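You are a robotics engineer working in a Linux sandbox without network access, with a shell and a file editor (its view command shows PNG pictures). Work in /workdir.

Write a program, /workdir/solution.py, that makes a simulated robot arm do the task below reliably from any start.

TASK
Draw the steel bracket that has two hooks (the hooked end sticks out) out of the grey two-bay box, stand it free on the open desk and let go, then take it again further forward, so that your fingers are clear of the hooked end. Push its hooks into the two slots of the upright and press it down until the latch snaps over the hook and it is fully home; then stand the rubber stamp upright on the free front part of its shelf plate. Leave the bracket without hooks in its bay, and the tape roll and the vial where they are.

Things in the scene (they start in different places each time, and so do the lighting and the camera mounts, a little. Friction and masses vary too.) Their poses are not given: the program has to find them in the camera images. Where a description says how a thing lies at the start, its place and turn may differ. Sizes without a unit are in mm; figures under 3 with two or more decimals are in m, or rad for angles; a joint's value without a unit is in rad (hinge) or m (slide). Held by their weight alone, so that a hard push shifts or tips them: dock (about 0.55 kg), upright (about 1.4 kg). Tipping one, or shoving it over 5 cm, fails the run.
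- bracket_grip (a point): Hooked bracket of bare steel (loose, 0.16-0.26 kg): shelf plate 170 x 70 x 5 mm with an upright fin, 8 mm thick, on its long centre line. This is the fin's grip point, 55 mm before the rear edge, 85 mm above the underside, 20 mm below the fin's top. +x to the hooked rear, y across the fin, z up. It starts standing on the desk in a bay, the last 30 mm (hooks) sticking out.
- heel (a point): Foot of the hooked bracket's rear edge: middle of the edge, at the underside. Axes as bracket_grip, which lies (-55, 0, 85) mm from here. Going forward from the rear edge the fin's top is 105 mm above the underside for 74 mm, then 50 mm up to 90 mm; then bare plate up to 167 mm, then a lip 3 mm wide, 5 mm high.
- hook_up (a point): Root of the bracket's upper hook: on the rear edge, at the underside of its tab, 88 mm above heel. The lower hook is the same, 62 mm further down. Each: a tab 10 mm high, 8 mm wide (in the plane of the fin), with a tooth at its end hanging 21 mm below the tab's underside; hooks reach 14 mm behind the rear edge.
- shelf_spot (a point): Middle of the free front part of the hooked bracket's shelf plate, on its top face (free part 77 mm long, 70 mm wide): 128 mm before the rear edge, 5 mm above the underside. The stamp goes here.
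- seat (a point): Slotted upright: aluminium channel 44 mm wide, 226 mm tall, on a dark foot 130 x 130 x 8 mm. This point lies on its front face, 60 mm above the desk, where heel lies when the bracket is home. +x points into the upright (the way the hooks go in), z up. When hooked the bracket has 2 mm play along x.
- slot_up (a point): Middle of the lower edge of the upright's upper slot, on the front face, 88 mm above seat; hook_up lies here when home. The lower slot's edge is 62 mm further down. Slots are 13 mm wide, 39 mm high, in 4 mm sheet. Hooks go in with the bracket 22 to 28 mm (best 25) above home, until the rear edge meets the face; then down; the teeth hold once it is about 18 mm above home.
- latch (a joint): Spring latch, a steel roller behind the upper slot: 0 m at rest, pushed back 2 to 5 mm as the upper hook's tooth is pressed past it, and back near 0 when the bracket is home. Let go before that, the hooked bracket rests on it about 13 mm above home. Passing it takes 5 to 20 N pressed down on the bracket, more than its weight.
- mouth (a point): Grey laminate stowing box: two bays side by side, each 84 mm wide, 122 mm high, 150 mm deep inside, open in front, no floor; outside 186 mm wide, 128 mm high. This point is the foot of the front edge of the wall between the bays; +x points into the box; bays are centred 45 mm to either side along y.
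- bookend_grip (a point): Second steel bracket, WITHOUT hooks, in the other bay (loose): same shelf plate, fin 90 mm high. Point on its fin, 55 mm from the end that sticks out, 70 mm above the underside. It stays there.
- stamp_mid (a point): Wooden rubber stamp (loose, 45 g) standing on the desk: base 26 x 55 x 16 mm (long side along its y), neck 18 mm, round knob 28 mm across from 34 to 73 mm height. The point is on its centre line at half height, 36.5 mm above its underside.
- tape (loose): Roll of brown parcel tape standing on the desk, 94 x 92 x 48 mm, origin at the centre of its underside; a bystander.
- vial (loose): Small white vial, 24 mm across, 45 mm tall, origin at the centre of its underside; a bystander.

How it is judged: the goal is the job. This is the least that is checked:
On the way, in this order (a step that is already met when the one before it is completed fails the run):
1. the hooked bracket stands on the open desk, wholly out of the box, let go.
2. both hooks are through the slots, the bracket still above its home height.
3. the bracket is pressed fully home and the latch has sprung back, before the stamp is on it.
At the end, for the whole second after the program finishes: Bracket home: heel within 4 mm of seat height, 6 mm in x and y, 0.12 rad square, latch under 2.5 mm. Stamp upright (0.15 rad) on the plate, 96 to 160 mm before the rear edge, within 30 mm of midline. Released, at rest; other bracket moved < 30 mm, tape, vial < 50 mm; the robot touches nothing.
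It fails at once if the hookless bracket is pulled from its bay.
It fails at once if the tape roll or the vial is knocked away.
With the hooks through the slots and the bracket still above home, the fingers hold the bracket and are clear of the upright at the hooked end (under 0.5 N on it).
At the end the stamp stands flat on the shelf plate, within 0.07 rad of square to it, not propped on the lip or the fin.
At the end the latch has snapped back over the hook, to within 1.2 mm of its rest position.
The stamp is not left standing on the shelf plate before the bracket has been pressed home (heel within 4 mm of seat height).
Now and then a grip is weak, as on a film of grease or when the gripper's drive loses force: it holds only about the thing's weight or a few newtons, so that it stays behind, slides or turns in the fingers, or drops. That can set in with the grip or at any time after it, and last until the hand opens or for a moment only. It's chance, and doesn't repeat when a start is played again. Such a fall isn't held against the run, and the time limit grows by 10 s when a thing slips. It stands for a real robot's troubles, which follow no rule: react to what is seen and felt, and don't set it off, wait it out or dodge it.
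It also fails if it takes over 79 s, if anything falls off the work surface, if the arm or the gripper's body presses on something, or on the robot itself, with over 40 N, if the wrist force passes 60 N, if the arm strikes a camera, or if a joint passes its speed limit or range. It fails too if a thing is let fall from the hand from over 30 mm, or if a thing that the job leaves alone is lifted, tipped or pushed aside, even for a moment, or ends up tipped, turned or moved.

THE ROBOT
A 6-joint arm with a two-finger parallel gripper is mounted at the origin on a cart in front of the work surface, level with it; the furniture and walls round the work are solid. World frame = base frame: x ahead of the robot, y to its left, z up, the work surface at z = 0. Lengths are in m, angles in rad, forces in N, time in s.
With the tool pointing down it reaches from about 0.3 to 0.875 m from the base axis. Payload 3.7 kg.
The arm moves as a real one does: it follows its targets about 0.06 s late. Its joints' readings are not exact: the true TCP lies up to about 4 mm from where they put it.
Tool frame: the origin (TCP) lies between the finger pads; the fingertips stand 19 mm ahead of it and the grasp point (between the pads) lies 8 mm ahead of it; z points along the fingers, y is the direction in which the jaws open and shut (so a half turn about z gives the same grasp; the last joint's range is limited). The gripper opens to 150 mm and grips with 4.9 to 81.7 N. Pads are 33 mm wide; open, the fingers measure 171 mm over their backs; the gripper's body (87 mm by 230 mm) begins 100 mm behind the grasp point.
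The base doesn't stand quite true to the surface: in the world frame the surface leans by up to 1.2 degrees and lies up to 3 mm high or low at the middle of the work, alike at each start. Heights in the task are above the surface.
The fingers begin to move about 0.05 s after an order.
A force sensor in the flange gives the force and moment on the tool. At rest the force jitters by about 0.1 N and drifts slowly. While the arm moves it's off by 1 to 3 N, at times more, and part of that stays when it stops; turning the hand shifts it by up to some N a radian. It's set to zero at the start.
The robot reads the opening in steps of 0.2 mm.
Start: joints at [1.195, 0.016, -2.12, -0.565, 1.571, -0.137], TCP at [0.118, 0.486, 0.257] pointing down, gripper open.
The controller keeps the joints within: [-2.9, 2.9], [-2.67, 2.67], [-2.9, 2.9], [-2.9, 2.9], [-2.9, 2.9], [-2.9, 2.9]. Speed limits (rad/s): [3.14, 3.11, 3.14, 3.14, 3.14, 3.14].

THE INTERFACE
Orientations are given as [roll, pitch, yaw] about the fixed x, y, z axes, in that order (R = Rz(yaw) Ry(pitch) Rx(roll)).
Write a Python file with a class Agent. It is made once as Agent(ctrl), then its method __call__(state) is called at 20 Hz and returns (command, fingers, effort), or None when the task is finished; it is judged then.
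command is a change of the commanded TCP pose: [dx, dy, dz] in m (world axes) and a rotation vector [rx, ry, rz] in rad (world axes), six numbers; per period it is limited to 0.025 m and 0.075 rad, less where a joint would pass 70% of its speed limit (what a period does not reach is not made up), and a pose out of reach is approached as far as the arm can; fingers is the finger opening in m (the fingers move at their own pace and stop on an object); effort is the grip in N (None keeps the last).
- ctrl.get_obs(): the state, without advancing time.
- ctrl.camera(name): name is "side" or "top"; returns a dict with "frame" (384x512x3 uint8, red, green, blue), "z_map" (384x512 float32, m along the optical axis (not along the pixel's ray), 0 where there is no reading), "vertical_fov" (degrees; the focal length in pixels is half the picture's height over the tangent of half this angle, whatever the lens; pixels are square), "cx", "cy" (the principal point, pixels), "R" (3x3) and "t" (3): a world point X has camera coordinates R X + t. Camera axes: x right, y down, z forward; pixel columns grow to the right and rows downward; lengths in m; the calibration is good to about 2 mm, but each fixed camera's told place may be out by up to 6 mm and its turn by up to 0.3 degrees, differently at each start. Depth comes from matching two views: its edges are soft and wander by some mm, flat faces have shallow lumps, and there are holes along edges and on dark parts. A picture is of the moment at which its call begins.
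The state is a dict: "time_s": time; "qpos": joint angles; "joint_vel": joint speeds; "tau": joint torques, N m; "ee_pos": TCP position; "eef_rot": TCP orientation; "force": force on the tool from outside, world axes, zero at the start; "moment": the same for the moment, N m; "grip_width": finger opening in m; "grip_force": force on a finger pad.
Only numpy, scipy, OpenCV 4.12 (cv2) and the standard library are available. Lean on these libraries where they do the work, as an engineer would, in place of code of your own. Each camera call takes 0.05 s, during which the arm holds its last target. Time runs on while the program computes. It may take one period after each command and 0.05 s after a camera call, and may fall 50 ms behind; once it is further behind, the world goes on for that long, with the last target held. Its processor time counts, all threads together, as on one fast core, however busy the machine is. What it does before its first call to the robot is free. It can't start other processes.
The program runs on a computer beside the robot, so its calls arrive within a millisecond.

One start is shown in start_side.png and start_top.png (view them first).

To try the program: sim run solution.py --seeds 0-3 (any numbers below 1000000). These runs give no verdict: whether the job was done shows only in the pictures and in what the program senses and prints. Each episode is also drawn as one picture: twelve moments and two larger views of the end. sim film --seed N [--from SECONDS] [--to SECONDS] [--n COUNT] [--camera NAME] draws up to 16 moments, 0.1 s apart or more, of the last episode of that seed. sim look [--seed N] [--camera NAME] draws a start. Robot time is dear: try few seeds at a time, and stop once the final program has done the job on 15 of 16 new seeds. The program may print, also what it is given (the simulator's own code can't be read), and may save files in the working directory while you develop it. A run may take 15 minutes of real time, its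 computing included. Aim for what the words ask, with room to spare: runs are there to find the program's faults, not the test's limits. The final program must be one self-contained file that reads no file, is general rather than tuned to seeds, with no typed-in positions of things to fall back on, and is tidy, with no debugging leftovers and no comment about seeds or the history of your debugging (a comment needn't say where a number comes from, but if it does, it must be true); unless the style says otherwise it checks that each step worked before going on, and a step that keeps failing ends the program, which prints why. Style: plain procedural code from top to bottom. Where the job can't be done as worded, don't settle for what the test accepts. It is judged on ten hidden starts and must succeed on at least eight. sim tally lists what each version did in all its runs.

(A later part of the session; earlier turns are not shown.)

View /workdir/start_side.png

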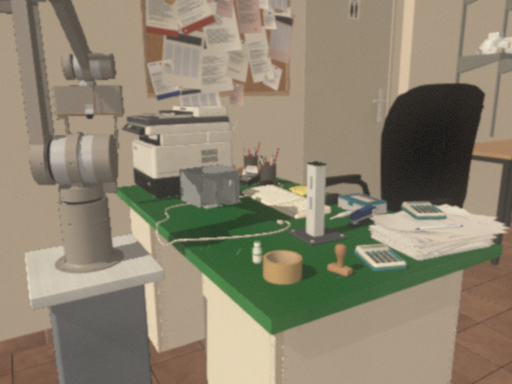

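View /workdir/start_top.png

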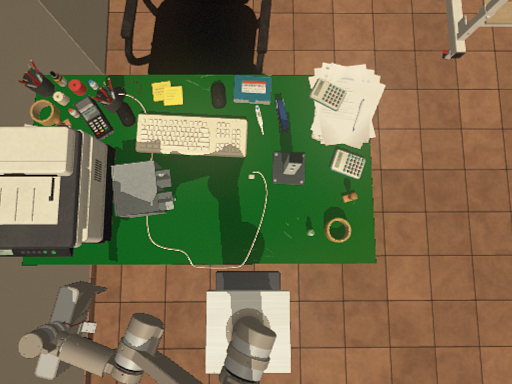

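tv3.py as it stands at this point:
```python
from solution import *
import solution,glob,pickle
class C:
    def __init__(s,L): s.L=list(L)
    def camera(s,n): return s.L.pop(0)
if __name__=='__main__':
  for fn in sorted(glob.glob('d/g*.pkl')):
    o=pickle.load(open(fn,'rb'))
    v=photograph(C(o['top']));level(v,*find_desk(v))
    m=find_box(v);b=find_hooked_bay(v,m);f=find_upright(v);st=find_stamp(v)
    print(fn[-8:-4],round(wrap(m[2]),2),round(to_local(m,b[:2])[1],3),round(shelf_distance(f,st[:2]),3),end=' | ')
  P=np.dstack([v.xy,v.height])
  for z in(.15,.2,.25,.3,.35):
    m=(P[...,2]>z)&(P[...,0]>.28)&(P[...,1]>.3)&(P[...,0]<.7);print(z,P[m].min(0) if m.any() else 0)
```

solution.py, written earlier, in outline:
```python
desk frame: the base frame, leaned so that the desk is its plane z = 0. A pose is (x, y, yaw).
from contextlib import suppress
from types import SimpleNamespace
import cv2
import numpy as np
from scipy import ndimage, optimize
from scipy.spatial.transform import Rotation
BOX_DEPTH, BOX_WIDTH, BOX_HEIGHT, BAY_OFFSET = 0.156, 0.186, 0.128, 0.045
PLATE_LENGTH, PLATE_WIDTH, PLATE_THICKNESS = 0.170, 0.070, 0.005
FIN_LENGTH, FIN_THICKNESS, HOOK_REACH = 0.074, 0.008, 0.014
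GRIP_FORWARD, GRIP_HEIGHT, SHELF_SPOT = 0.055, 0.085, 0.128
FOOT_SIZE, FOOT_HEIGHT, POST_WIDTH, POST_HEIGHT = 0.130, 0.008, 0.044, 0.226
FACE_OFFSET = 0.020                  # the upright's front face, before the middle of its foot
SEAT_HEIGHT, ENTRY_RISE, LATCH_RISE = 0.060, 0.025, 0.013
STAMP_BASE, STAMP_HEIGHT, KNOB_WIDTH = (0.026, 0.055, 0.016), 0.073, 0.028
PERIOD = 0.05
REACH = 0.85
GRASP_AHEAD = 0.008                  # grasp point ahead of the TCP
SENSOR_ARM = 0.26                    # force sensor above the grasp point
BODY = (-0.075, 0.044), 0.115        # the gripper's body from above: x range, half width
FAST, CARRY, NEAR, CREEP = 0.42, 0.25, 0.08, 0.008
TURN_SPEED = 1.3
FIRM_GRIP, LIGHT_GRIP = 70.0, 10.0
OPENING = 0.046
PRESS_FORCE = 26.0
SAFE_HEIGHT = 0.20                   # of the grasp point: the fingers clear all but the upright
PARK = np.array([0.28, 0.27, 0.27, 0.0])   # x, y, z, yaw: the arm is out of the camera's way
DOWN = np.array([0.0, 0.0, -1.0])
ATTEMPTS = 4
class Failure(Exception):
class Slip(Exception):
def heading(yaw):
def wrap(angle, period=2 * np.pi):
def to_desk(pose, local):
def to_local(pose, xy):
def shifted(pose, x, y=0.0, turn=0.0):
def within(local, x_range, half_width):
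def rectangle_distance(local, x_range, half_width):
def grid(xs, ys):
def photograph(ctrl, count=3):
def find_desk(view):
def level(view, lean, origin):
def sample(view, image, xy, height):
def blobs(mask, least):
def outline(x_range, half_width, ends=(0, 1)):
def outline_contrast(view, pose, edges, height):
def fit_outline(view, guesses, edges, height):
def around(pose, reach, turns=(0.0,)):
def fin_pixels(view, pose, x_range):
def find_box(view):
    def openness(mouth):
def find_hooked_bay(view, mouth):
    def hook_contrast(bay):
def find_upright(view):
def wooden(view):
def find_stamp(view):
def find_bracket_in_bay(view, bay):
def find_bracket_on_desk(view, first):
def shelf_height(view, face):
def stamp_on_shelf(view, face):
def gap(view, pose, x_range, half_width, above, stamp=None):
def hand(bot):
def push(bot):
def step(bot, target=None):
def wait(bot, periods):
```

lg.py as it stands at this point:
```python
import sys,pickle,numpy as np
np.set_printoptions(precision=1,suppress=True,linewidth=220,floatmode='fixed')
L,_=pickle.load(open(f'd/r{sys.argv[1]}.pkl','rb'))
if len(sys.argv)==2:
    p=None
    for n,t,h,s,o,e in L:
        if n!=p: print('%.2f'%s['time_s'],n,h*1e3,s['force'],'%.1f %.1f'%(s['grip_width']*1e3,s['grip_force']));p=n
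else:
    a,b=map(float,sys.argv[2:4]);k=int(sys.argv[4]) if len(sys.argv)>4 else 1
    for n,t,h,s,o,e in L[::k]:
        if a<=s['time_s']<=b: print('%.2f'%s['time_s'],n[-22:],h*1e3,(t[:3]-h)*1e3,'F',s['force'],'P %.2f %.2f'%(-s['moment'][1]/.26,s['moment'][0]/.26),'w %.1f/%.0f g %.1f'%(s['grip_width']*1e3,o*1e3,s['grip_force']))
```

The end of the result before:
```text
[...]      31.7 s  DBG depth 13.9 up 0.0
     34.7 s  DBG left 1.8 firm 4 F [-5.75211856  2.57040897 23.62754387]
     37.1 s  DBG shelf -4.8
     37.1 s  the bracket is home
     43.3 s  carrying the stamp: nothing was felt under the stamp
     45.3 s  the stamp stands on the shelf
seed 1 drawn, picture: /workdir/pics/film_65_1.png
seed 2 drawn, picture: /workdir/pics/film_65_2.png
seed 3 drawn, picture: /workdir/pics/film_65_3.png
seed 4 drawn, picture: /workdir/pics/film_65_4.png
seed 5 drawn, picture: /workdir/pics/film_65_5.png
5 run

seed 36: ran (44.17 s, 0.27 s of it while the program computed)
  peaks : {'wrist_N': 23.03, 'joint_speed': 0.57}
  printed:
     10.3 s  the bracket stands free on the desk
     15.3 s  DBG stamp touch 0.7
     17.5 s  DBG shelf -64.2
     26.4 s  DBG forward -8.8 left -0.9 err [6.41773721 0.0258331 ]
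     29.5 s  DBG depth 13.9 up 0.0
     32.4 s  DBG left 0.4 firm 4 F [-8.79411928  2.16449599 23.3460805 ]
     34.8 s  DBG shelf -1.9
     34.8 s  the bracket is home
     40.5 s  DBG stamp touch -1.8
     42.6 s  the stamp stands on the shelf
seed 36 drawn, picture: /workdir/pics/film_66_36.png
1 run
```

```bash
cd /workdir; python3 lg.py 1 | sed -n 18,60p; python3 lg.py 1 18.3 20.1 2; python3 lg.py 1 22 22.6; echo; python3 lg.py 5 41.4 43.5 2; sim film --seed 1 --from 15 --to 28 --n 8
```

View /workdir/pics/film_65_1.png

```text
13.99 take_bracket/grip_fin [529.0  61.4  85.4] [-7.8  9.2 -0.1] 46.0 0.0
14.64 take_bracket/grip_fin/close_on [529.1  62.2  86.1] [-8.5  9.4  0.0] 13.0 0.0
14.74 take_bracket/grip_fin/close_on/wait [529.1  62.2  86.0] [-7.7  9.0 -0.2] 7.8 70.0
14.79 hook_in_and_press/feel_for_slots/travel [529.0  62.2  86.0] [-8.4  9.0  0.0] 7.8 70.0
17.09 hook_in_and_press/feel_for_slots/settle/wait [ 551.2 -116.4  182.3] [-7.0 -0.2 -2.4] 7.8 70.0
17.24 hook_in_and_press/feel_for_slots/settle [ 551.8 -118.7  182.1] [-6.7  1.9 -2.0] 7.8 70.0
17.34 hook_in_and_press/feel_for_slots/feel [ 551.6 -118.7  181.9] [-6.9  1.1 -2.6] 7.8 70.0
18.49 hook_in_and_press/feel_for_slots/travel [ 562.1 -117.2  181.0] [-8.4  0.8 -1.4] 7.8 70.0
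19.54 hook_in_and_press/feel_for_slots/settle/wait [563.6 -88.6 181.1] [-9.0 -1.4 -1.8] 7.8 70.0
19.69 hook_in_and_press/feel_for_slots/feel [563.9 -88.5 181.0] [-9.0 -1.3 -1.5] 7.8 70.0
19.94 hook_in_and_press/feel_for_slots/travel [564.0 -89.2 181.0] [-9.2 -1.0 -2.1] 7.8 70.0
20.94 hook_in_and_press/push_hooks_in/travel [ 557.4 -116.2  169.7] [-6.6 -0.1 -2.4] 7.8 70.0
21.24 hook_in_and_press/push_hooks_in/settle/wait [ 558.6 -116.8  170.5] [-6.2 -0.3 -2.0] 7.8 70.0
21.39 hook_in_and_press/push_hooks_in/settle [ 558.9 -116.5  170.4] [-6.7 -0.2 -2.1] 7.8 70.0
21.54 hook_in_and_press/push_hooks_in/feel [ 558.9 -116.3  170.2] [-6.6 -0.1 -2.0] 7.8 70.0
22.54 hook_in_and_press/push_hooks_in/travel [ 568.9 -114.2  169.2] [-8.2 -0.4 -1.3] 7.8 70.0
23.44 hook_in_and_press/push_hooks_in/settle/wait [ 558.3 -116.0  172.2] [-6.3 -0.2 -2.5] 7.8 70.0
23.59 hook_in_and_press/push_hooks_in/feel [ 558.4 -116.1  172.8] [-6.4  0.1 -2.2] 7.8 70.0
24.64 hook_in_and_press/push_hooks_in/travel [ 569.2 -114.0  172.2] [-7.6 -0.7 -2.2] 7.8 70.0
25.64 hook_in_and_press/push_hooks_in/settle/wait [ 558.2 -115.9  166.7] [-6.2 -0.6 -2.0] 7.8 70.0
25.79 hook_in_and_press/push_hooks_in/settle [ 558.2 -115.9  166.4] [-6.0 -0.2 -1.9] 7.8 70.0
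26.14 hook_in_and_press/push_hooks_in/feel [ 558.6 -116.4  166.8] [-6.3 -0.6 -2.3] 7.8 70.0
27.09 hook_in_and_press/push_hooks_in/travel [ 569.2 -114.9  167.7] [-8.5 -0.9 -2.3] 7.8 70.0
27.64 put_back/feel [ 559.3 -116.5  168.1] [-6.0 -0.2 -2.4] 7.8 70.0
28.54 put_back/travel [ 539.1 -120.1  168.1] [-6.5 -0.8 -2.1] 7.8 70.0
30.59 put_back/wait [528.8  61.1 122.1] [-7.9  8.8 -2.3] 7.8 70.0
30.74 put_back/set_bracket_down/feel [529.1  61.1 121.0] [-8.3  9.3 -1.6] 7.8 70.0
32.29 put_back/set_bracket_down/let_go [530.3  61.5  85.9] [-9.3  8.8  8.2] 8.0 10.0
32.59 look/let_go [529.7  61.5  86.8] [-8.7  9.2 -0.0] 42.3 0.0
32.64 look/travel [529.7  61.5  86.8] [-8.4  9.4  0.3] 44.7 0.0
34.64 take_bracket/travel [282.1 268.5 271.6] [-7.9  0.7  1.1] 46.0 0.0
37.04 take_bracket/settle/wait [527.4  70.6  85.8] [-8.4  8.5 -0.1] 46.0 0.0
37.19 take_bracket/settle [527.8  71.5  85.3] [-8.3  9.2  0.3] 46.0 0.0
38.09 take_bracket/grip_fin [527.3  72.5  84.9] [-8.3  9.2  0.1] 46.0 0.0
38.74 take_bracket/grip_fin/close_on [527.6  72.2  85.8] [-8.0  8.9 -0.0] 13.0 0.0
38.84 take_bracket/grip_fin/close_on/wait [527.7  72.2  85.9] [-7.7  8.6 -0.8] 7.6 70.2
38.89 hook_in_and_press/feel_for_slots/travel [527.7  72.2  85.9] [-7.7  9.0 -0.9] 7.6 70.0
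41.19 hook_in_and_press/feel_for_slots/settle/wait [ 549.6 -107.2  182.9] [-5.9 -0.9 -2.1] 7.6 70.0
41.34 hook_in_and_press/feel_for_slots/settle [ 550.0 -108.8  182.3] [-6.6  0.2 -1.6] 7.6 70.0
41.54 hook_in_and_press/feel_for_slots/feel [ 549.1 -107.2  181.0] [-7.0  0.1 -1.4] 7.6 70.0
42.64 hook_in_and_press/feel_for_slots/travel [ 559.2 -105.8  180.6] [-8.5 -0.5 -1.8] 7.6 70.0
43.69 hook_in_and_press/feel_for_slots/settle/wait [560.9 -77.1 180.8] [-6.9 -1.0 -2.3] 7.6 70.0
43.84 hook_in_and_press/feel_for_slots/feel [561.1 -77.0 180.7] [-6.9 -0.4 -2.4] 7.6 70.0
18.34 ss/feel_for_slots/feel [ 560.9 -117.3  181.1] [ 0.9  0.1 -0.1] F [-7.5  1.7 -1.8] P -0.87 1.92 w 7.8/0 g 70.0
18.44 ss/feel_for_slots/feel [ 561.9 -117.1  181.0] [-0.4 -0.1  0.0] F [-8.9  1.8 -1.0] P -1.83 1.75 w 7.8/0 g 70.0
18.54 /feel_for_slots/travel [ 562.0 -117.2  180.9] [-1.3 -0.2  0.1] F [-7.8  0.4 -1.5] P -0.75 0.72 w 7.8/0 g 70.0
18.64 /feel_for_slots/travel [ 561.2 -117.0  180.5] [-2.1  0.1  0.6] F [-6.4 -0.6 -1.7] P 0.03 -0.09 w 7.8/0 g 70.0
18.74 /feel_for_slots/travel [ 559.4 -116.7  180.5] [-2.4  2.7  0.6] F [-6.4 -0.6 -2.0] P 0.09 -0.03 w 7.8/0 g 70.0
18.84 /feel_for_slots/travel [ 557.0 -114.7  180.7] [-1.8  6.5  0.3] F [-6.5 -0.9 -1.9] P -0.08 -0.37 w 7.8/0 g 70.0
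18.94 /feel_for_slots/travel [ 554.9 -109.0  180.9] [-1.2  8.7  0.1] F [-6.5 -1.8 -2.1] P -0.15 -0.31 w 7.8/0 g 70.0
19.04 /feel_for_slots/travel [ 553.6 -100.7  181.0] [ 0.0  6.5 -0.0] F [-6.9 -1.0 -2.4] P -0.17 -0.01 w 7.8/0 g 70.0
19.14 /feel_for_slots/travel [553.5 -93.8 181.1] [ 1.9  3.3 -0.1] F [-6.9 -1.0 -2.2] P -0.17 0.04 w 7.8/0 g 70.0
19.24 /feel_for_slots/travel [555.0 -89.9 181.5] [ 3.9  0.7 -0.5] F [-6.6 -0.2 -2.1] P -0.33 0.15 w 7.8/0 g 70.0
19.34 /feel_for_slots/travel [558.5 -88.9 181.8] [ 3.3  0.2 -0.7] F [-8.7 -0.2 -2.3] P -2.18 -0.12 w 7.8/0 g 70.0
19.44 /feel_for_slots/travel [561.9 -88.8 181.4] [ 1.6  0.4 -0.3] F [-8.5 -0.7 -2.0] P -2.31 -0.26 w 7.8/0 g 70.0
19.54 _for_slots/settle/wait [563.6 -88.6 181.1] [ 0.2  0.3 -0.0] F [-9.0 -1.4 -1.8] P -2.42 -0.50 w 7.8/0 g 70.0
19.64 _for_slots/settle/wait [563.9 -88.6 181.0] [-0.1  0.2  0.0] F [-8.9 -1.4 -1.5] P -2.40 -0.68 w 7.8/0 g 70.0
19.74 ss/feel_for_slots/feel [563.9 -88.5 181.0] [ 0.1 -0.8  0.1] F [-8.9 -1.4 -1.7] P -2.17 -0.85 w 7.8/0 g 70.0
19.84 ss/feel_for_slots/feel [563.9 -88.6 181.0] [ 0.2 -1.7  0.0] F [-9.1 -1.1 -2.0] P -2.69 -0.49 w 7.8/0 g 70.0
19.94 /feel_for_slots/travel [564.0 -89.2 181.0] [-0.4  0.7  0.0] F [-9.2 -1.0 -2.1] P -2.95 -0.51 w 7.8/0 g 70.0
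20.04 /feel_for_slots/travel [564.0 -88.8 180.9] [-1.8  0.3  0.1] F [-7.9 -0.9 -1.8] P -0.95 -0.47 w 7.8/0 g 70.0
22.04 ess/push_hooks_in/feel [ 563.7 -115.0  169.6] [ 1.4 -0.1  0.4] F [-6.7 -0.4 -2.3] P -0.15 -0.12 w 7.8/0 g 70.0
22.09 ess/push_hooks_in/feel [ 564.3 -114.9  169.6] [ 1.4 -0.1  0.4] F [-6.8 -0.2 -2.0] P 0.01 -0.09 w 7.8/0 g 70.0
22.14 ess/push_hooks_in/feel [ 564.9 -114.8  169.6] [ 1.4 -0.1  0.4] F [-6.7 -0.1 -2.4] P -0.06 -0.08 w 7.8/0 g 70.0
22.19 ess/push_hooks_in/feel [ 565.5 -114.7  169.6] [ 1.5 -0.1  0.4] F [-6.9 -0.2 -2.1] P -0.07 -0.12 w 7.8/0 g 70.0
22.24 ess/push_hooks_in/feel [ 566.1 -114.6  169.6] [ 1.5 -0.1  0.4] F [-6.6 -0.4 -1.9] P -0.01 -0.09 w 7.8/0 g 70.0
22.29 ess/push_hooks_in/feel [ 566.6 -114.5  169.6] [ 1.5 -0.1  0.4] F [-6.7 -0.5 -1.8] P -0.08 -0.11 w 7.8/0 g 70.0
22.34 ess/push_hooks_in/feel [ 567.2 -114.4  169.6] [ 1.5 -0.1  0.4] F [-6.9 -0.4 -1.8] P -0.09 -0.09 w 7.8/0 g 70.0
22.39 ess/push_hooks_in/feel [ 567.8 -114.3  169.6] [ 1.5 -0.1  0.4] F [-6.7 -0.3 -1.8] P -0.03 -0.08 w 7.8/0 g 70.0
22.44 ess/push_hooks_in/feel [ 568.4 -114.2  169.6] [ 1.5 -0.0  0.4] F [-6.6 -0.5 -1.8] P -0.06 -0.12 w 7.8/0 g 70.0
22.49 ess/push_hooks_in/feel [ 568.8 -114.2  169.5] [-0.4 -0.1  0.0] F [-9.4 -0.8 -1.0] P -3.00 -0.54 w 7.8/0 g 70.0
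22.54 s/push_hooks_in/travel [ 568.9 -114.2  169.2] [-0.8 -0.1  0.3] F [-8.2 -0.4 -1.3] P -1.72 -0.59 w 7.8/0 g 70.0
22.59 s/push_hooks_in/travel [ 568.6 -114.0  168.8] [-1.0 -0.4  0.7] F [-6.7 -0.1 -1.3] P -0.01 -0.17 w 7.8/0 g 70.0

41.46 travel [ 491.5 -159.7  125.3] [-1.0 -0.4 -6.3] F [ 5.1 -1.7 -0.2] P 1.21 -0.56 w 24.5/0 g 29.3
41.56 travel [ 490.1 -159.3  119.0] [ 0.4 -0.8 -2.0] F [ 4.5 -2.6 -0.5] P 1.11 -0.43 w 24.5/0 g 29.3
41.66 stamp_down/settle/wait [ 489.9 -159.4  116.6] [ 0.6 -0.6  0.4] F [ 4.4 -2.0 -0.9] P 1.20 -0.55 w 25.4/0 g 6.1
41.76 set_stamp_down/feel [ 490.0 -159.6  116.6] [ 0.5 -0.4  0.0] F [ 4.8 -1.9  0.1] P 1.14 -0.48 w 25.6/0 g 6.1
41.86 set_stamp_down/feel [ 490.3 -159.8  116.8] [ 0.1 -0.2 -1.0] F [ 4.2 -1.8  0.1] P 1.02 -0.46 w 24.7/0 g 6.0
41.96 set_stamp_down/feel [ 490.8 -160.0  116.4] [-0.3 -0.0 -1.3] F [ 4.4 -1.9 -0.3] P 1.12 -0.42 w 24.7/0 g 6.0
42.06 set_stamp_down/feel [ 491.0 -160.1  115.5] [-0.5  0.1 -1.2] F [ 4.4 -1.6 -0.1] P 1.12 -0.44 w 24.7/0 g 6.0
42.16 set_stamp_down/feel [ 490.8 -160.1  114.4] [-0.4 -0.0 -0.9] F [ 4.2 -2.3  0.1] P 1.02 -0.53 w 24.7/0 g 6.0
42.26 set_stamp_down/feel [ 490.7 -160.0  113.4] [-0.2 -0.1 -0.7] F [ 4.3 -1.9 -0.0] P 1.12 -0.50 w 24.7/0 g 6.0
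42.36 set_stamp_down/feel [ 490.6 -159.9  112.5] [-0.2 -0.1 -0.7] F [ 4.2 -2.1 -0.2] P 1.05 -0.56 w 24.7/0 g 6.0
42.46 set_stamp_down/feel [ 490.6 -159.9  111.7] [-0.1 -0.1 -0.6] F [ 4.1 -2.1 -0.5] P 1.07 -0.56 w 24.7/0 g 6.0
42.56 set_stamp_down/feel [ 490.6 -159.9  110.9] [-0.1 -0.1 -0.6] F [ 3.9 -1.9  0.2] P 1.02 -0.53 w 24.7/0 g 6.0
42.66 set_stamp_down/feel [ 490.6 -159.9  110.1] [-0.1 -0.1 -0.6] F [ 3.8 -2.2  0.7] P 0.88 -0.49 w 24.7/0 g 6.0
42.76 set_stamp_down/feel [ 490.7 -160.0  109.5] [-0.2 -0.1 -0.7] F [ 4.2 -1.9  1.1] P 0.84 -0.45 w 24.7/0 g 6.0
42.86 set_stamp_down/feel [ 490.7 -160.0  108.7] [-0.2 -0.1 -0.7] F [ 3.9 -1.9  0.7] P 0.92 -0.58 w 24.7/0 g 6.0
42.96 set_stamp_down/feel [ 490.6 -159.9  107.9] [-0.2 -0.1 -0.7] F [ 4.2 -2.0  0.9] P 1.06 -0.69 w 24.7/0 g 6.0
43.06 set_stamp_down/feel [ 490.6 -159.9  107.0] [-0.1 -0.1 -0.6] F [ 4.4 -2.0  0.6] P 0.95 -0.77 w 24.7/0 g 6.0
43.16 set_stamp_down/feel [ 490.6 -159.9  106.2] [-0.1 -0.1 -0.2] F [ 4.0 -2.4  0.5] P 1.03 -0.86 w 24.7/0 g 6.0
43.26 look/let_go [ 490.5 -159.9  105.6] [-0.0 -0.2  0.4] F [ 4.1 -2.3  0.9] P 1.02 -0.79 w 24.7/46 g 6.0
43.36 look/let_go [ 490.5 -159.9  105.6] [-0.0 -0.2  0.4] F [ 4.5 -2.0  0.5] P 1.15 -0.51 w 28.6/46 g 0.0
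43.46 look/travel [ 490.4 -159.9  105.6] [ 0.0 -0.2  2.4] F [ 4.6 -2.0  0.1] P 1.13 -0.55 w 42.1/46 g 0.0
picture: /workdir/pics/part_0_1.png
```

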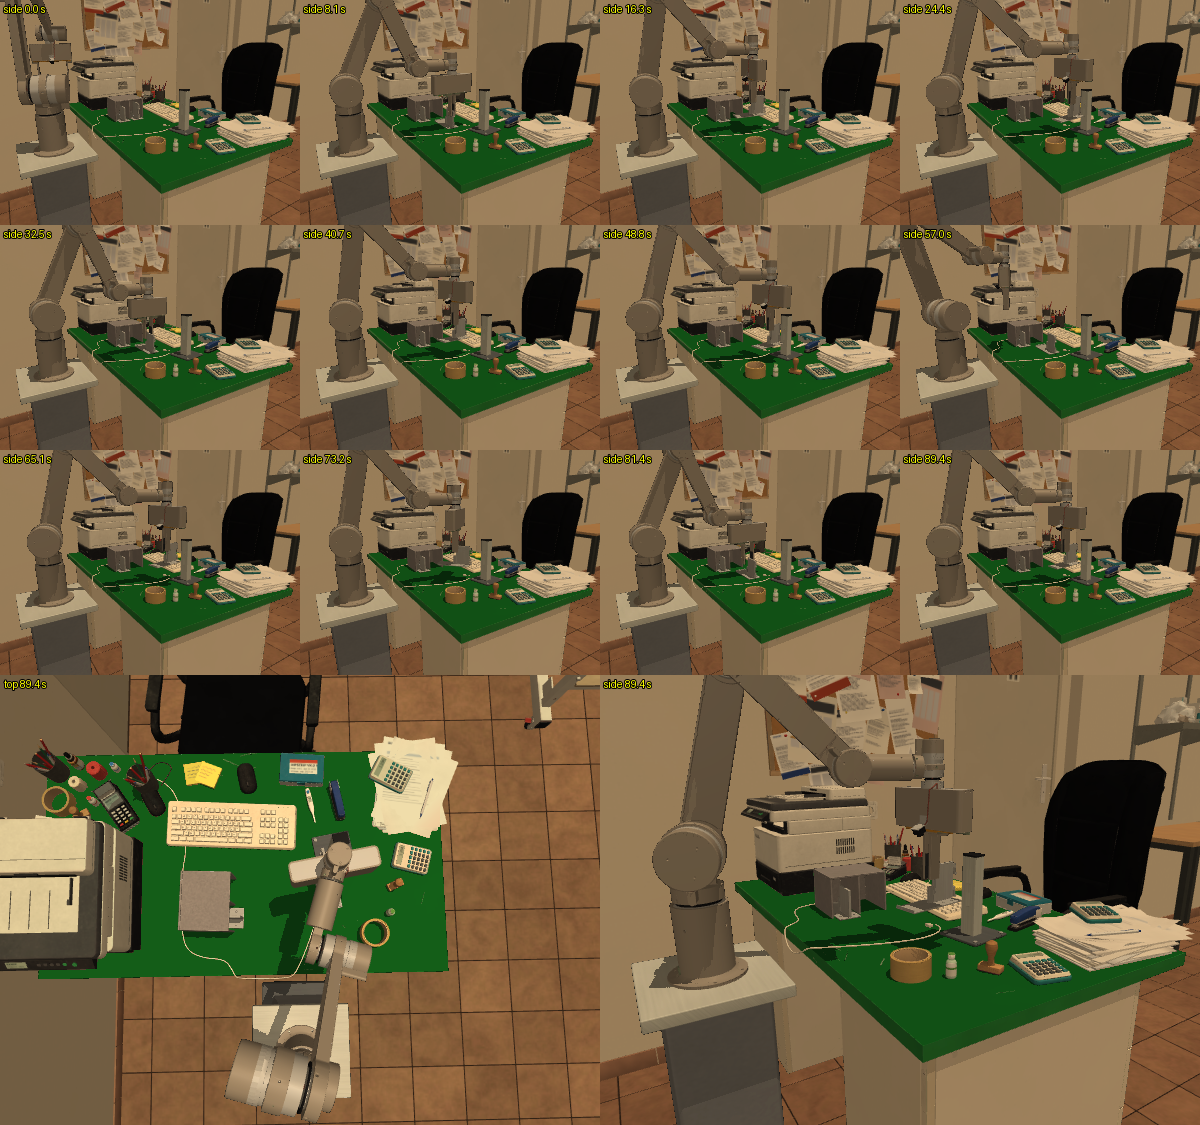

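```bash
cd /workdir; python3 lg.py 1 42.4 45.2 2; cat > tv4.py <<'E'
from solution import *
import pickle,sys
from tv3 import C
exec('def draw'+open('tv.py').read().split('def draw')[1].split('if __name')[0])
np.set_printoptions(precision=4,suppress=True)
L,S=pickle.load(open(f'd/r{sys.argv[1]}.pkl','rb'))
T=[s for n,s in S if n=='top'];ims=[]
for i in range(0,len(T)-2,3):
    v=photograph(C(T[i:i+3]))
    if i==0: D=find_desk(v)
    level(v,*D)
    if i==0: v0=v
    try: f=find_upright(v)
    except Failure: pass
    h=find_bracket_on_desk(v,v0);print(f,h,find_stamp(v))
    k=3;im=cv2.resize(v.rgb.astype('u1')[...,::-1],None,fx=k,fy=k,interpolation=cv2.INTER_CUBIC)
    draw(im,v,f,(-.045,.085),.065,.008,(0,0,255),k)
    if h is not None: draw(im,v,h,(-.17,0),.035,.005,(255,0,255),k)
    ims.append(im[130*k:265*k,100*k:380*k])
ims+=[ims[0]*0]*(len(ims)%2)
cv2.imwrite('d/T.png',np.vstack([np.hstack(ims[i:i+2]) for i in range(0,len(ims),2)]))
E
python3 tv4.py 1
```

View /workdir/d/T.png

View /workdir/pics/part_0_1.png

```text
42.49 ss/feel_for_slots/feel [ 558.2 -106.0  180.9] [ 0.9 -0.1  0.1] F [-7.0 -0.4 -2.2] P -0.16 -0.13 w 7.6/0 g 70.0
42.59 ss/feel_for_slots/feel [ 559.0 -105.9  180.8] [-0.4 -0.1  0.0] F [-8.5 -0.1 -1.6] P -1.77 -0.34 w 7.6/0 g 70.0
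42.69 /feel_for_slots/travel [ 558.9 -105.8  180.4] [-1.1 -0.3  0.4] F [-7.6 -0.6 -1.9] P -0.86 -0.37 w 7.6/0 g 70.0
42.79 /feel_for_slots/travel [ 558.0 -105.4  179.8] [-1.7 -0.2  1.0] F [-6.8 -1.0 -2.5] P -0.08 -0.18 w 7.6/0 g 70.0
42.89 /feel_for_slots/travel [ 556.4 -105.0  180.0] [-2.3  2.3  0.8] F [-6.9 -0.4 -2.3] P -0.04 -0.16 w 7.6/0 g 70.0
42.99 /feel_for_slots/travel [ 554.1 -102.9  180.3] [-1.8  6.0  0.5] F [-6.6 -1.7 -2.1] P -0.10 -0.43 w 7.6/0 g 70.0
43.09 /feel_for_slots/travel [552.1 -97.2 180.5] [-1.2  8.2  0.3] F [-6.7 -1.1 -2.0] P -0.16 -0.34 w 7.6/0 g 70.0
43.19 /feel_for_slots/travel [550.8 -89.0 180.7] [0.0 6.1 0.1] F [-6.8  0.1 -2.2] P -0.19 0.00 w 7.6/0 g 70.0
43.29 /feel_for_slots/travel [550.6 -82.2 180.7] [1.9 3.0 0.1] F [-7.1  0.2 -2.2] P -0.27 0.16 w 7.6/0 g 70.0
43.39 /feel_for_slots/travel [552.2 -78.4 181.2] [ 3.9  0.5 -0.4] F [-7.1 -1.0 -1.8] P -0.39 0.12 w 7.6/0 g 70.0
43.49 /feel_for_slots/travel [556.1 -77.4 181.8] [ 2.9 -0.1 -1.0] F [-6.6 -0.3 -1.5] P -0.10 -0.03 w 7.6/0 g 70.0
43.59 /feel_for_slots/travel [559.5 -77.3 181.4] [ 1.1  0.2 -0.6] F [-7.0 -0.5 -1.8] P -0.04 -0.12 w 7.6/0 g 70.0
43.69 _for_slots/settle/wait [560.9 -77.1 180.8] [ 0.0  0.0 -0.0] F [-6.9 -1.0 -2.3] P -0.07 -0.08 w 7.6/0 g 70.0
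43.79 _for_slots/settle/wait [561.1 -77.0 180.7] [-0.1 -0.1  0.2] F [-6.5 -0.7 -2.3] P -0.19 -0.05 w 7.6/0 g 70.0
43.89 ss/feel_for_slots/feel [561.1 -77.0 180.6] [ 0.1 -1.1  0.2] F [-6.6 -0.9 -1.9] P -0.14 -0.13 w 7.6/0 g 70.0
43.99 ss/feel_for_slots/feel [561.1 -77.1 180.6] [ 0.2 -1.9  0.2] F [-7.0 -0.3 -1.8] P -0.20 -0.01 w 7.6/0 g 70.0
44.09 ss/feel_for_slots/feel [561.4 -78.1 180.8] [ 0.1 -1.9 -0.0] F [-6.9 -0.5 -1.7] P -0.20 -0.09 w 7.6/0 g 70.0
44.19 ss/feel_for_slots/feel [561.6 -79.3 180.8] [ 0.1 -1.7 -0.0] F [-6.7 -0.4 -1.6] P -0.15 -0.14 w 7.6/0 g 70.0
44.29 ss/feel_for_slots/feel [561.7 -80.5 180.8] [ 0.1 -1.5  0.1] F [-7.0  0.2 -2.6] P -0.19 -0.14 w 7.6/0 g 70.0
44.39 ss/feel_for_slots/feel [561.9 -81.6 180.7] [ 0.2 -1.3  0.1] F [-6.9 -0.1 -2.1] P -0.16 -0.14 w 7.6/0 g 70.0
44.49 ss/feel_for_slots/feel [562.0 -82.7 180.7] [ 0.2 -1.3  0.1] F [-6.6  0.1 -2.1] P -0.16 -0.16 w 7.6/0 g 70.0
44.59 ss/feel_for_slots/feel [562.2 -83.7 180.7] [ 0.2 -1.3  0.1] F [-6.4 -0.2 -2.2] P -0.13 -0.10 w 7.6/0 g 70.0
44.69 ss/feel_for_slots/feel [562.4 -84.7 180.7] [ 0.2 -1.2  0.1] F [-6.6  0.0 -2.8] P -0.18 -0.14 w 7.6/0 g 70.0
44.79 ss/feel_for_slots/feel [562.6 -85.7 180.7] [ 0.2 -1.3  0.1] F [-6.5 -0.2 -2.5] P -0.18 -0.12 w 7.6/0 g 70.0
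44.89 ss/feel_for_slots/feel [562.7 -86.5 180.6] [-0.1  0.4  0.0] F [-6.6  0.6 -1.9] P -0.50 1.33 w 7.6/0 g 70.0
44.99 /feel_for_slots/travel [562.8 -86.5 180.6] [-1.0  0.4  0.1] F [-6.9  0.5 -2.0] P -0.22 1.27 w 7.6/0 g 70.0
45.09 /feel_for_slots/travel [561.9 -86.2 179.9] [-2.2  0.3  0.7] F [-6.7 -0.2 -2.3] P -0.08 0.12 w 7.6/0 g 70.0
45.19 /feel_for_slots/travel [559.7 -85.8 179.5] [-3.2 -0.1  1.1] F [-6.3  0.0 -2.0] P -0.01 -0.13 w 7.6/0 g 70.0
[ 0.6313 -0.114   0.1773] None [ 0.5425 -0.3244  0.4391]
[ 0.6314 -0.114   0.1774] [0.5229 0.007  4.6941] [ 0.5425 -0.3244  0.4388]
[ 0.6395 -0.1204  0.1795] [0.5237 0.0065 4.6939] [ 0.5425 -0.3244  0.4387]
[ 0.6395 -0.1205  0.1794] [ 0.5236 -0.0047  4.6942] [ 0.5425 -0.3244  0.4377]
[ 0.6395 -0.1205  0.1794] [ 0.5257 -0.0048  4.7072] [ 0.5424 -0.3243  0.4344]
```

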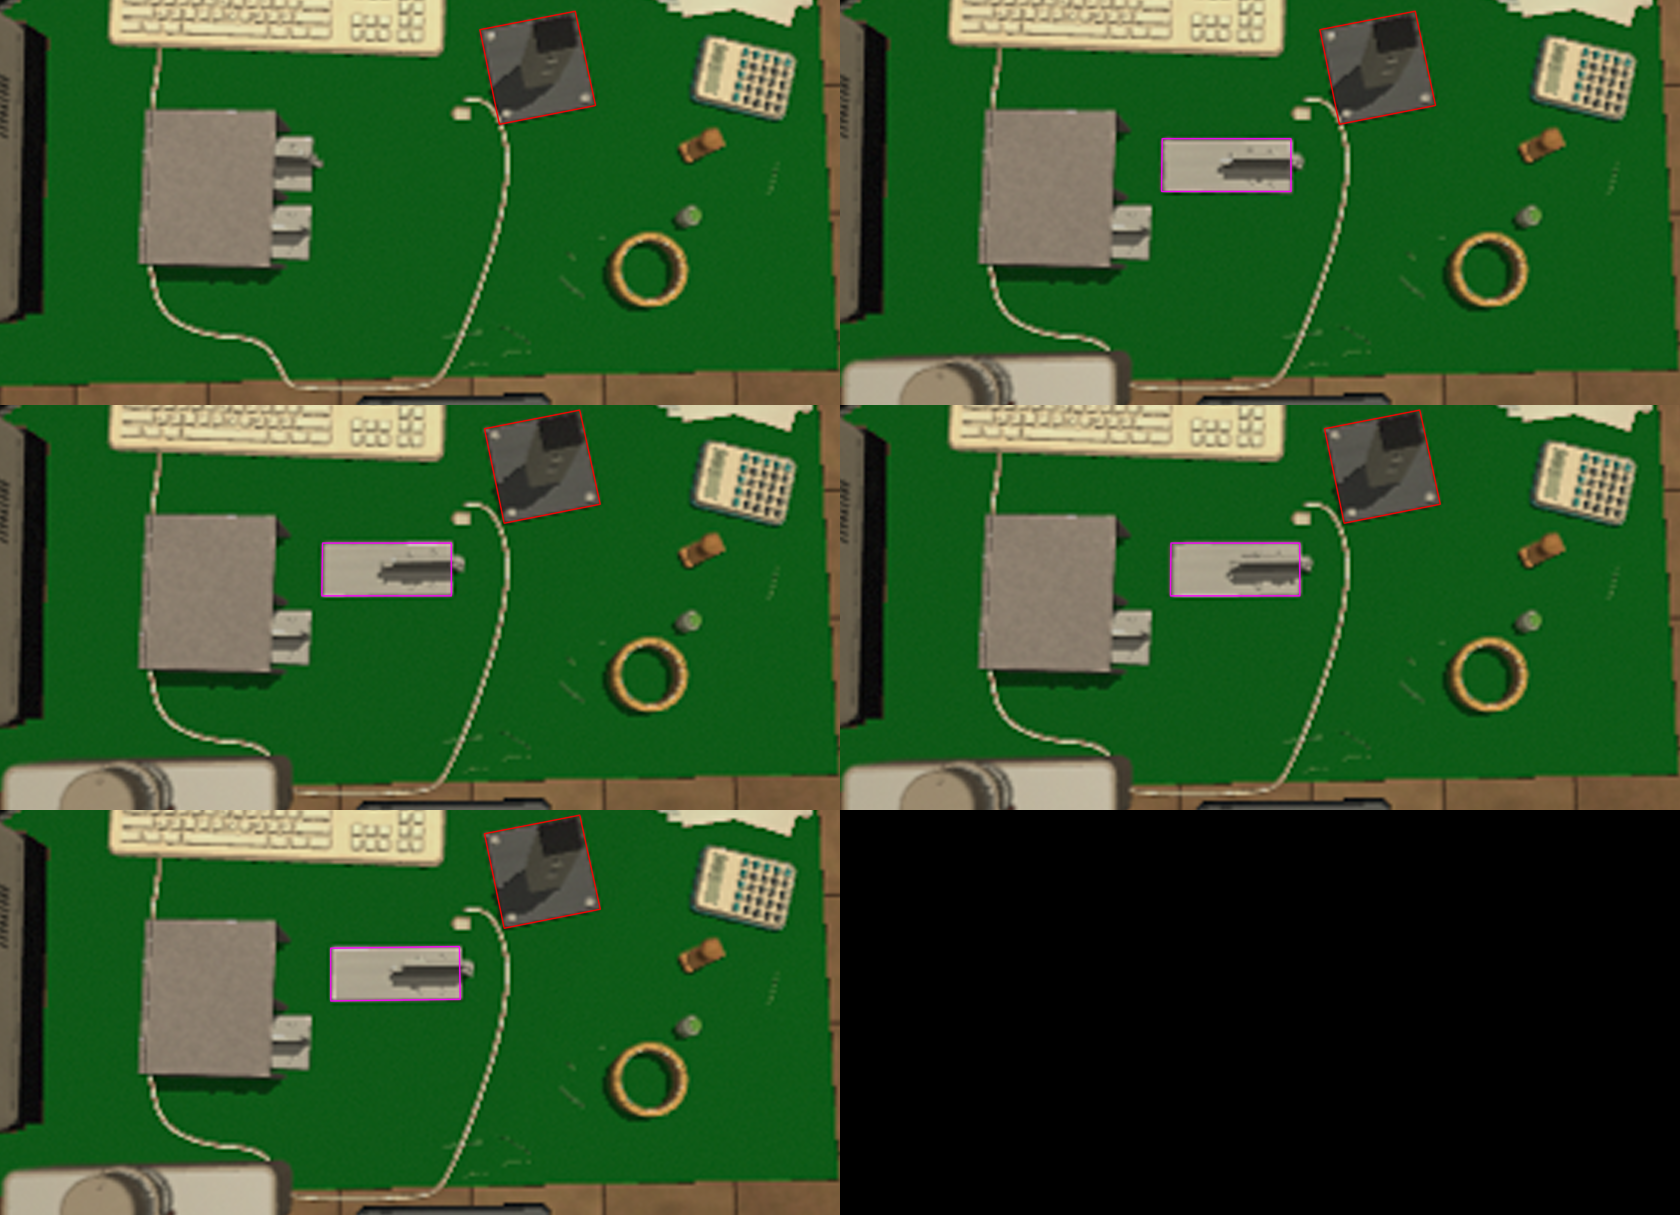

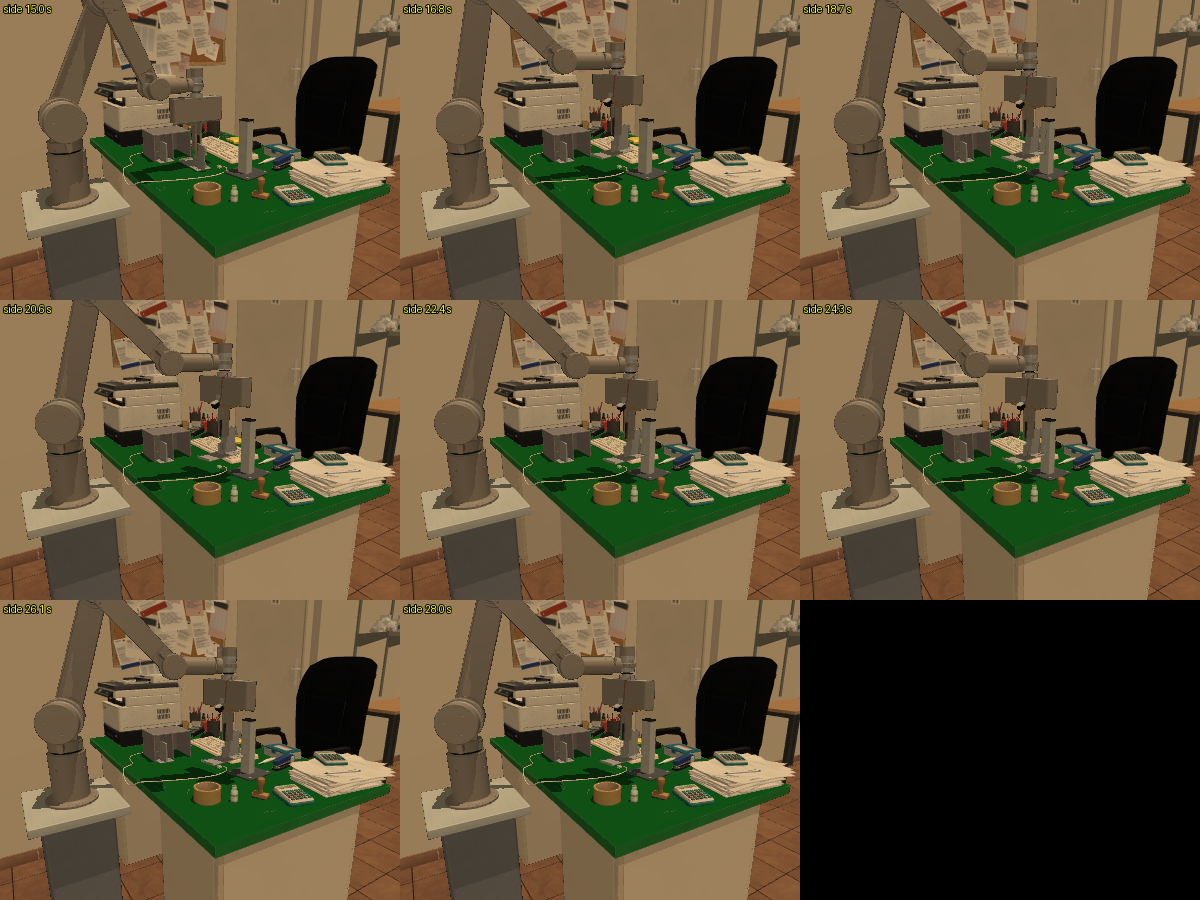

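```bash
cd /workdir; python3 - <<'E'
import pickle,numpy as np
np.set_printoptions(precision=3,suppress=True)
L,S=pickle.load(open('d/r1.pkl','rb'))
for n,t,h,s,o,e in L[::6]:
    if 14<s['time_s']<22.6: print(round(s['time_s'],2),n[-20:],t,h,s['eef_rot'],s['force'],s['moment'])
E
sim film --seed 1 --from 44.9 --to 46.7 --n 2 --camera side;  sim film --seed 1 --from 44.9 --to 46.7 --n 2 --camera top
```

```text
14.24 ake_bracket/grip_fin [ 0.529  0.062  0.085 -1.589] [0.529 0.062 0.086] [ 3.135  0.004 -1.589] [-8.197  9.501  0.014] [ 0.011  0.028 -0.188]
14.54 ake_bracket/grip_fin [ 0.529  0.062  0.085 -1.589] [0.529 0.062 0.086] [ 3.135  0.004 -1.588] [-8.333  9.326  0.025] [ 0.014  0.048 -0.173]
14.84 eel_for_slots/travel [ 0.529  0.062  0.087 -1.589] [0.529 0.062 0.086] [ 3.135  0.004 -1.589] [-7.85   9.279 -0.565] [ 0.02  -0.125 -0.165]
15.14 eel_for_slots/travel [ 0.528  0.057  0.104 -1.484] [0.528 0.062 0.098] [ 3.133  0.004 -1.553] [-8.308  8.818 -2.232] [ 0.074  0.016 -0.175]
15.44 eel_for_slots/travel [ 0.526  0.039  0.122 -1.116] [0.527 0.046 0.117] [ 3.137  0.006 -1.24 ] [-9.175  6.997 -1.419] [ 0.028  0.048 -0.143]
15.74 eel_for_slots/travel [ 0.524  0.021  0.139 -0.737] [0.525 0.028 0.134] [ 3.139  0.008 -0.862] [-9.952  6.576 -3.385] [ 0.01   0.015 -0.112]
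16.04 eel_for_slots/travel [ 0.522  0.003  0.156 -0.359] [0.523 0.01  0.152] [-3.141  0.009 -0.483] [-9.245  2.72  -3.405] [-0.012  0.05  -0.059]
16.34 eel_for_slots/travel [ 0.52  -0.016  0.174  0.02 ] [ 0.521 -0.008  0.169] [-3.137  0.009 -0.105] [-8.366  0.924 -1.943] [-0.018  0.026 -0.051]
16.64 eel_for_slots/travel [ 0.532 -0.061  0.181  0.177] [ 0.525 -0.039  0.183] [-3.135  0.005  0.168] [-6.505  0.359 -1.346] [0.068 0.059 0.001]
16.94 eel_for_slots/travel [ 0.55  -0.114  0.181  0.177] [ 0.546 -0.1    0.183] [-3.136  0.005  0.179] [-5.9   -0.961 -0.708] [-0.142 -0.019 -0.011]
17.24 eel_for_slots/settle [ 0.551 -0.119  0.181  0.177] [ 0.552 -0.119  0.182] [-3.134  0.007  0.178] [-6.726  1.887 -2.024] [0.291 0.037 0.107]
17.54 /feel_for_slots/feel [ 0.554 -0.119  0.181  0.177] [ 0.552 -0.119  0.181] [-3.135  0.009  0.178] [-7.101  1.07  -1.887] [0.141 0.116 0.042]
17.84 /feel_for_slots/feel [ 0.557 -0.118  0.181  0.177] [ 0.556 -0.118  0.181] [-3.135  0.007  0.178] [-7.676  2.559 -1.84 ] [0.49  0.217 0.164]
18.14 /feel_for_slots/feel [ 0.56  -0.118  0.181  0.177] [ 0.559 -0.118  0.181] [-3.135  0.007  0.178] [-7.662  1.497 -2.137] [0.485 0.218 0.147]
18.44 /feel_for_slots/feel [ 0.561 -0.117  0.181  0.177] [ 0.562 -0.117  0.181] [-3.135  0.008  0.178] [-8.896  1.752 -1.041] [0.454 0.476 0.146]
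18.74 eel_for_slots/travel [ 0.557 -0.114  0.181  0.177] [ 0.559 -0.117  0.18 ] [-3.135  0.009  0.178] [-6.35  -0.588 -2.009] [-0.008 -0.024 -0.035]
19.04 eel_for_slots/travel [ 0.554 -0.094  0.181  0.177] [ 0.554 -0.101  0.181] [-3.136  0.008  0.177] [-6.932 -0.958 -2.363] [-0.004  0.044 -0.031]
19.34 eel_for_slots/travel [ 0.562 -0.089  0.181  0.177] [ 0.559 -0.089  0.182] [-3.136  0.006  0.178] [-8.71  -0.227 -2.32 ] [-0.032  0.567 -0.059]
19.64 or_slots/settle/wait [ 0.564 -0.088  0.181  0.177] [ 0.564 -0.089  0.181] [-3.136  0.008  0.177] [-8.938 -1.361 -1.538] [-0.176  0.624 -0.1  ]
19.94 eel_for_slots/travel [ 0.564 -0.089  0.181  0.177] [ 0.564 -0.089  0.181] [-3.135  0.008  0.178] [-9.172 -0.972 -2.143] [-0.134  0.768 -0.074]
20.24 eel_for_slots/travel [ 0.556 -0.088  0.181  0.177] [ 0.56  -0.088  0.181] [-3.134  0.008  0.178] [-6.309 -0.244 -2.304] [-0.023 -0.008 -0.024]
20.54 eel_for_slots/travel [ 0.554 -0.1    0.176  0.177] [ 0.553 -0.094  0.18 ] [-3.136  0.005  0.178] [-5.829  0.52  -0.602] [ 0.008  0.003 -0.001]
20.84 eel_for_slots/travel [ 0.558 -0.116  0.17   0.177] [ 0.557 -0.113  0.171] [-3.135  0.008  0.177] [-6.404 -0.617 -2.115] [-0.076 -0.003 -0.002]
21.14 push_hooks_in/travel [ 0.558 -0.116  0.17   0.177] [ 0.558 -0.117  0.17 ] [-3.135  0.007  0.177] [-6.635 -0.25  -2.323] [-0.029  0.012 -0.007]
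21.44 push_hooks_in/settle [ 0.559 -0.116  0.17   0.177] [ 0.559 -0.116  0.17 ] [-3.136  0.006  0.178] [-6.826 -0.182 -2.085] [-0.025  0.019 -0.008]
21.74 s/push_hooks_in/feel [ 0.562 -0.116  0.17   0.177] [ 0.56  -0.116  0.17 ] [-3.135  0.009  0.177] [-7.2   -0.439 -1.915] [-0.042  0.02  -0.02 ]
22.04 s/push_hooks_in/feel [ 0.565 -0.115  0.17   0.177] [ 0.564 -0.115  0.17 ] [-3.135  0.009  0.177] [-6.732 -0.383 -2.256] [-0.032  0.039 -0.015]
22.34 s/push_hooks_in/feel [ 0.569 -0.114  0.17   0.177] [ 0.567 -0.114  0.17 ] [-3.135  0.009  0.177] [-6.935 -0.371 -1.778] [-0.023  0.023 -0.01 ]
picture: /workdir/pics/part_1_1.png
picture: /workdir/pics/part_2_1.png
```

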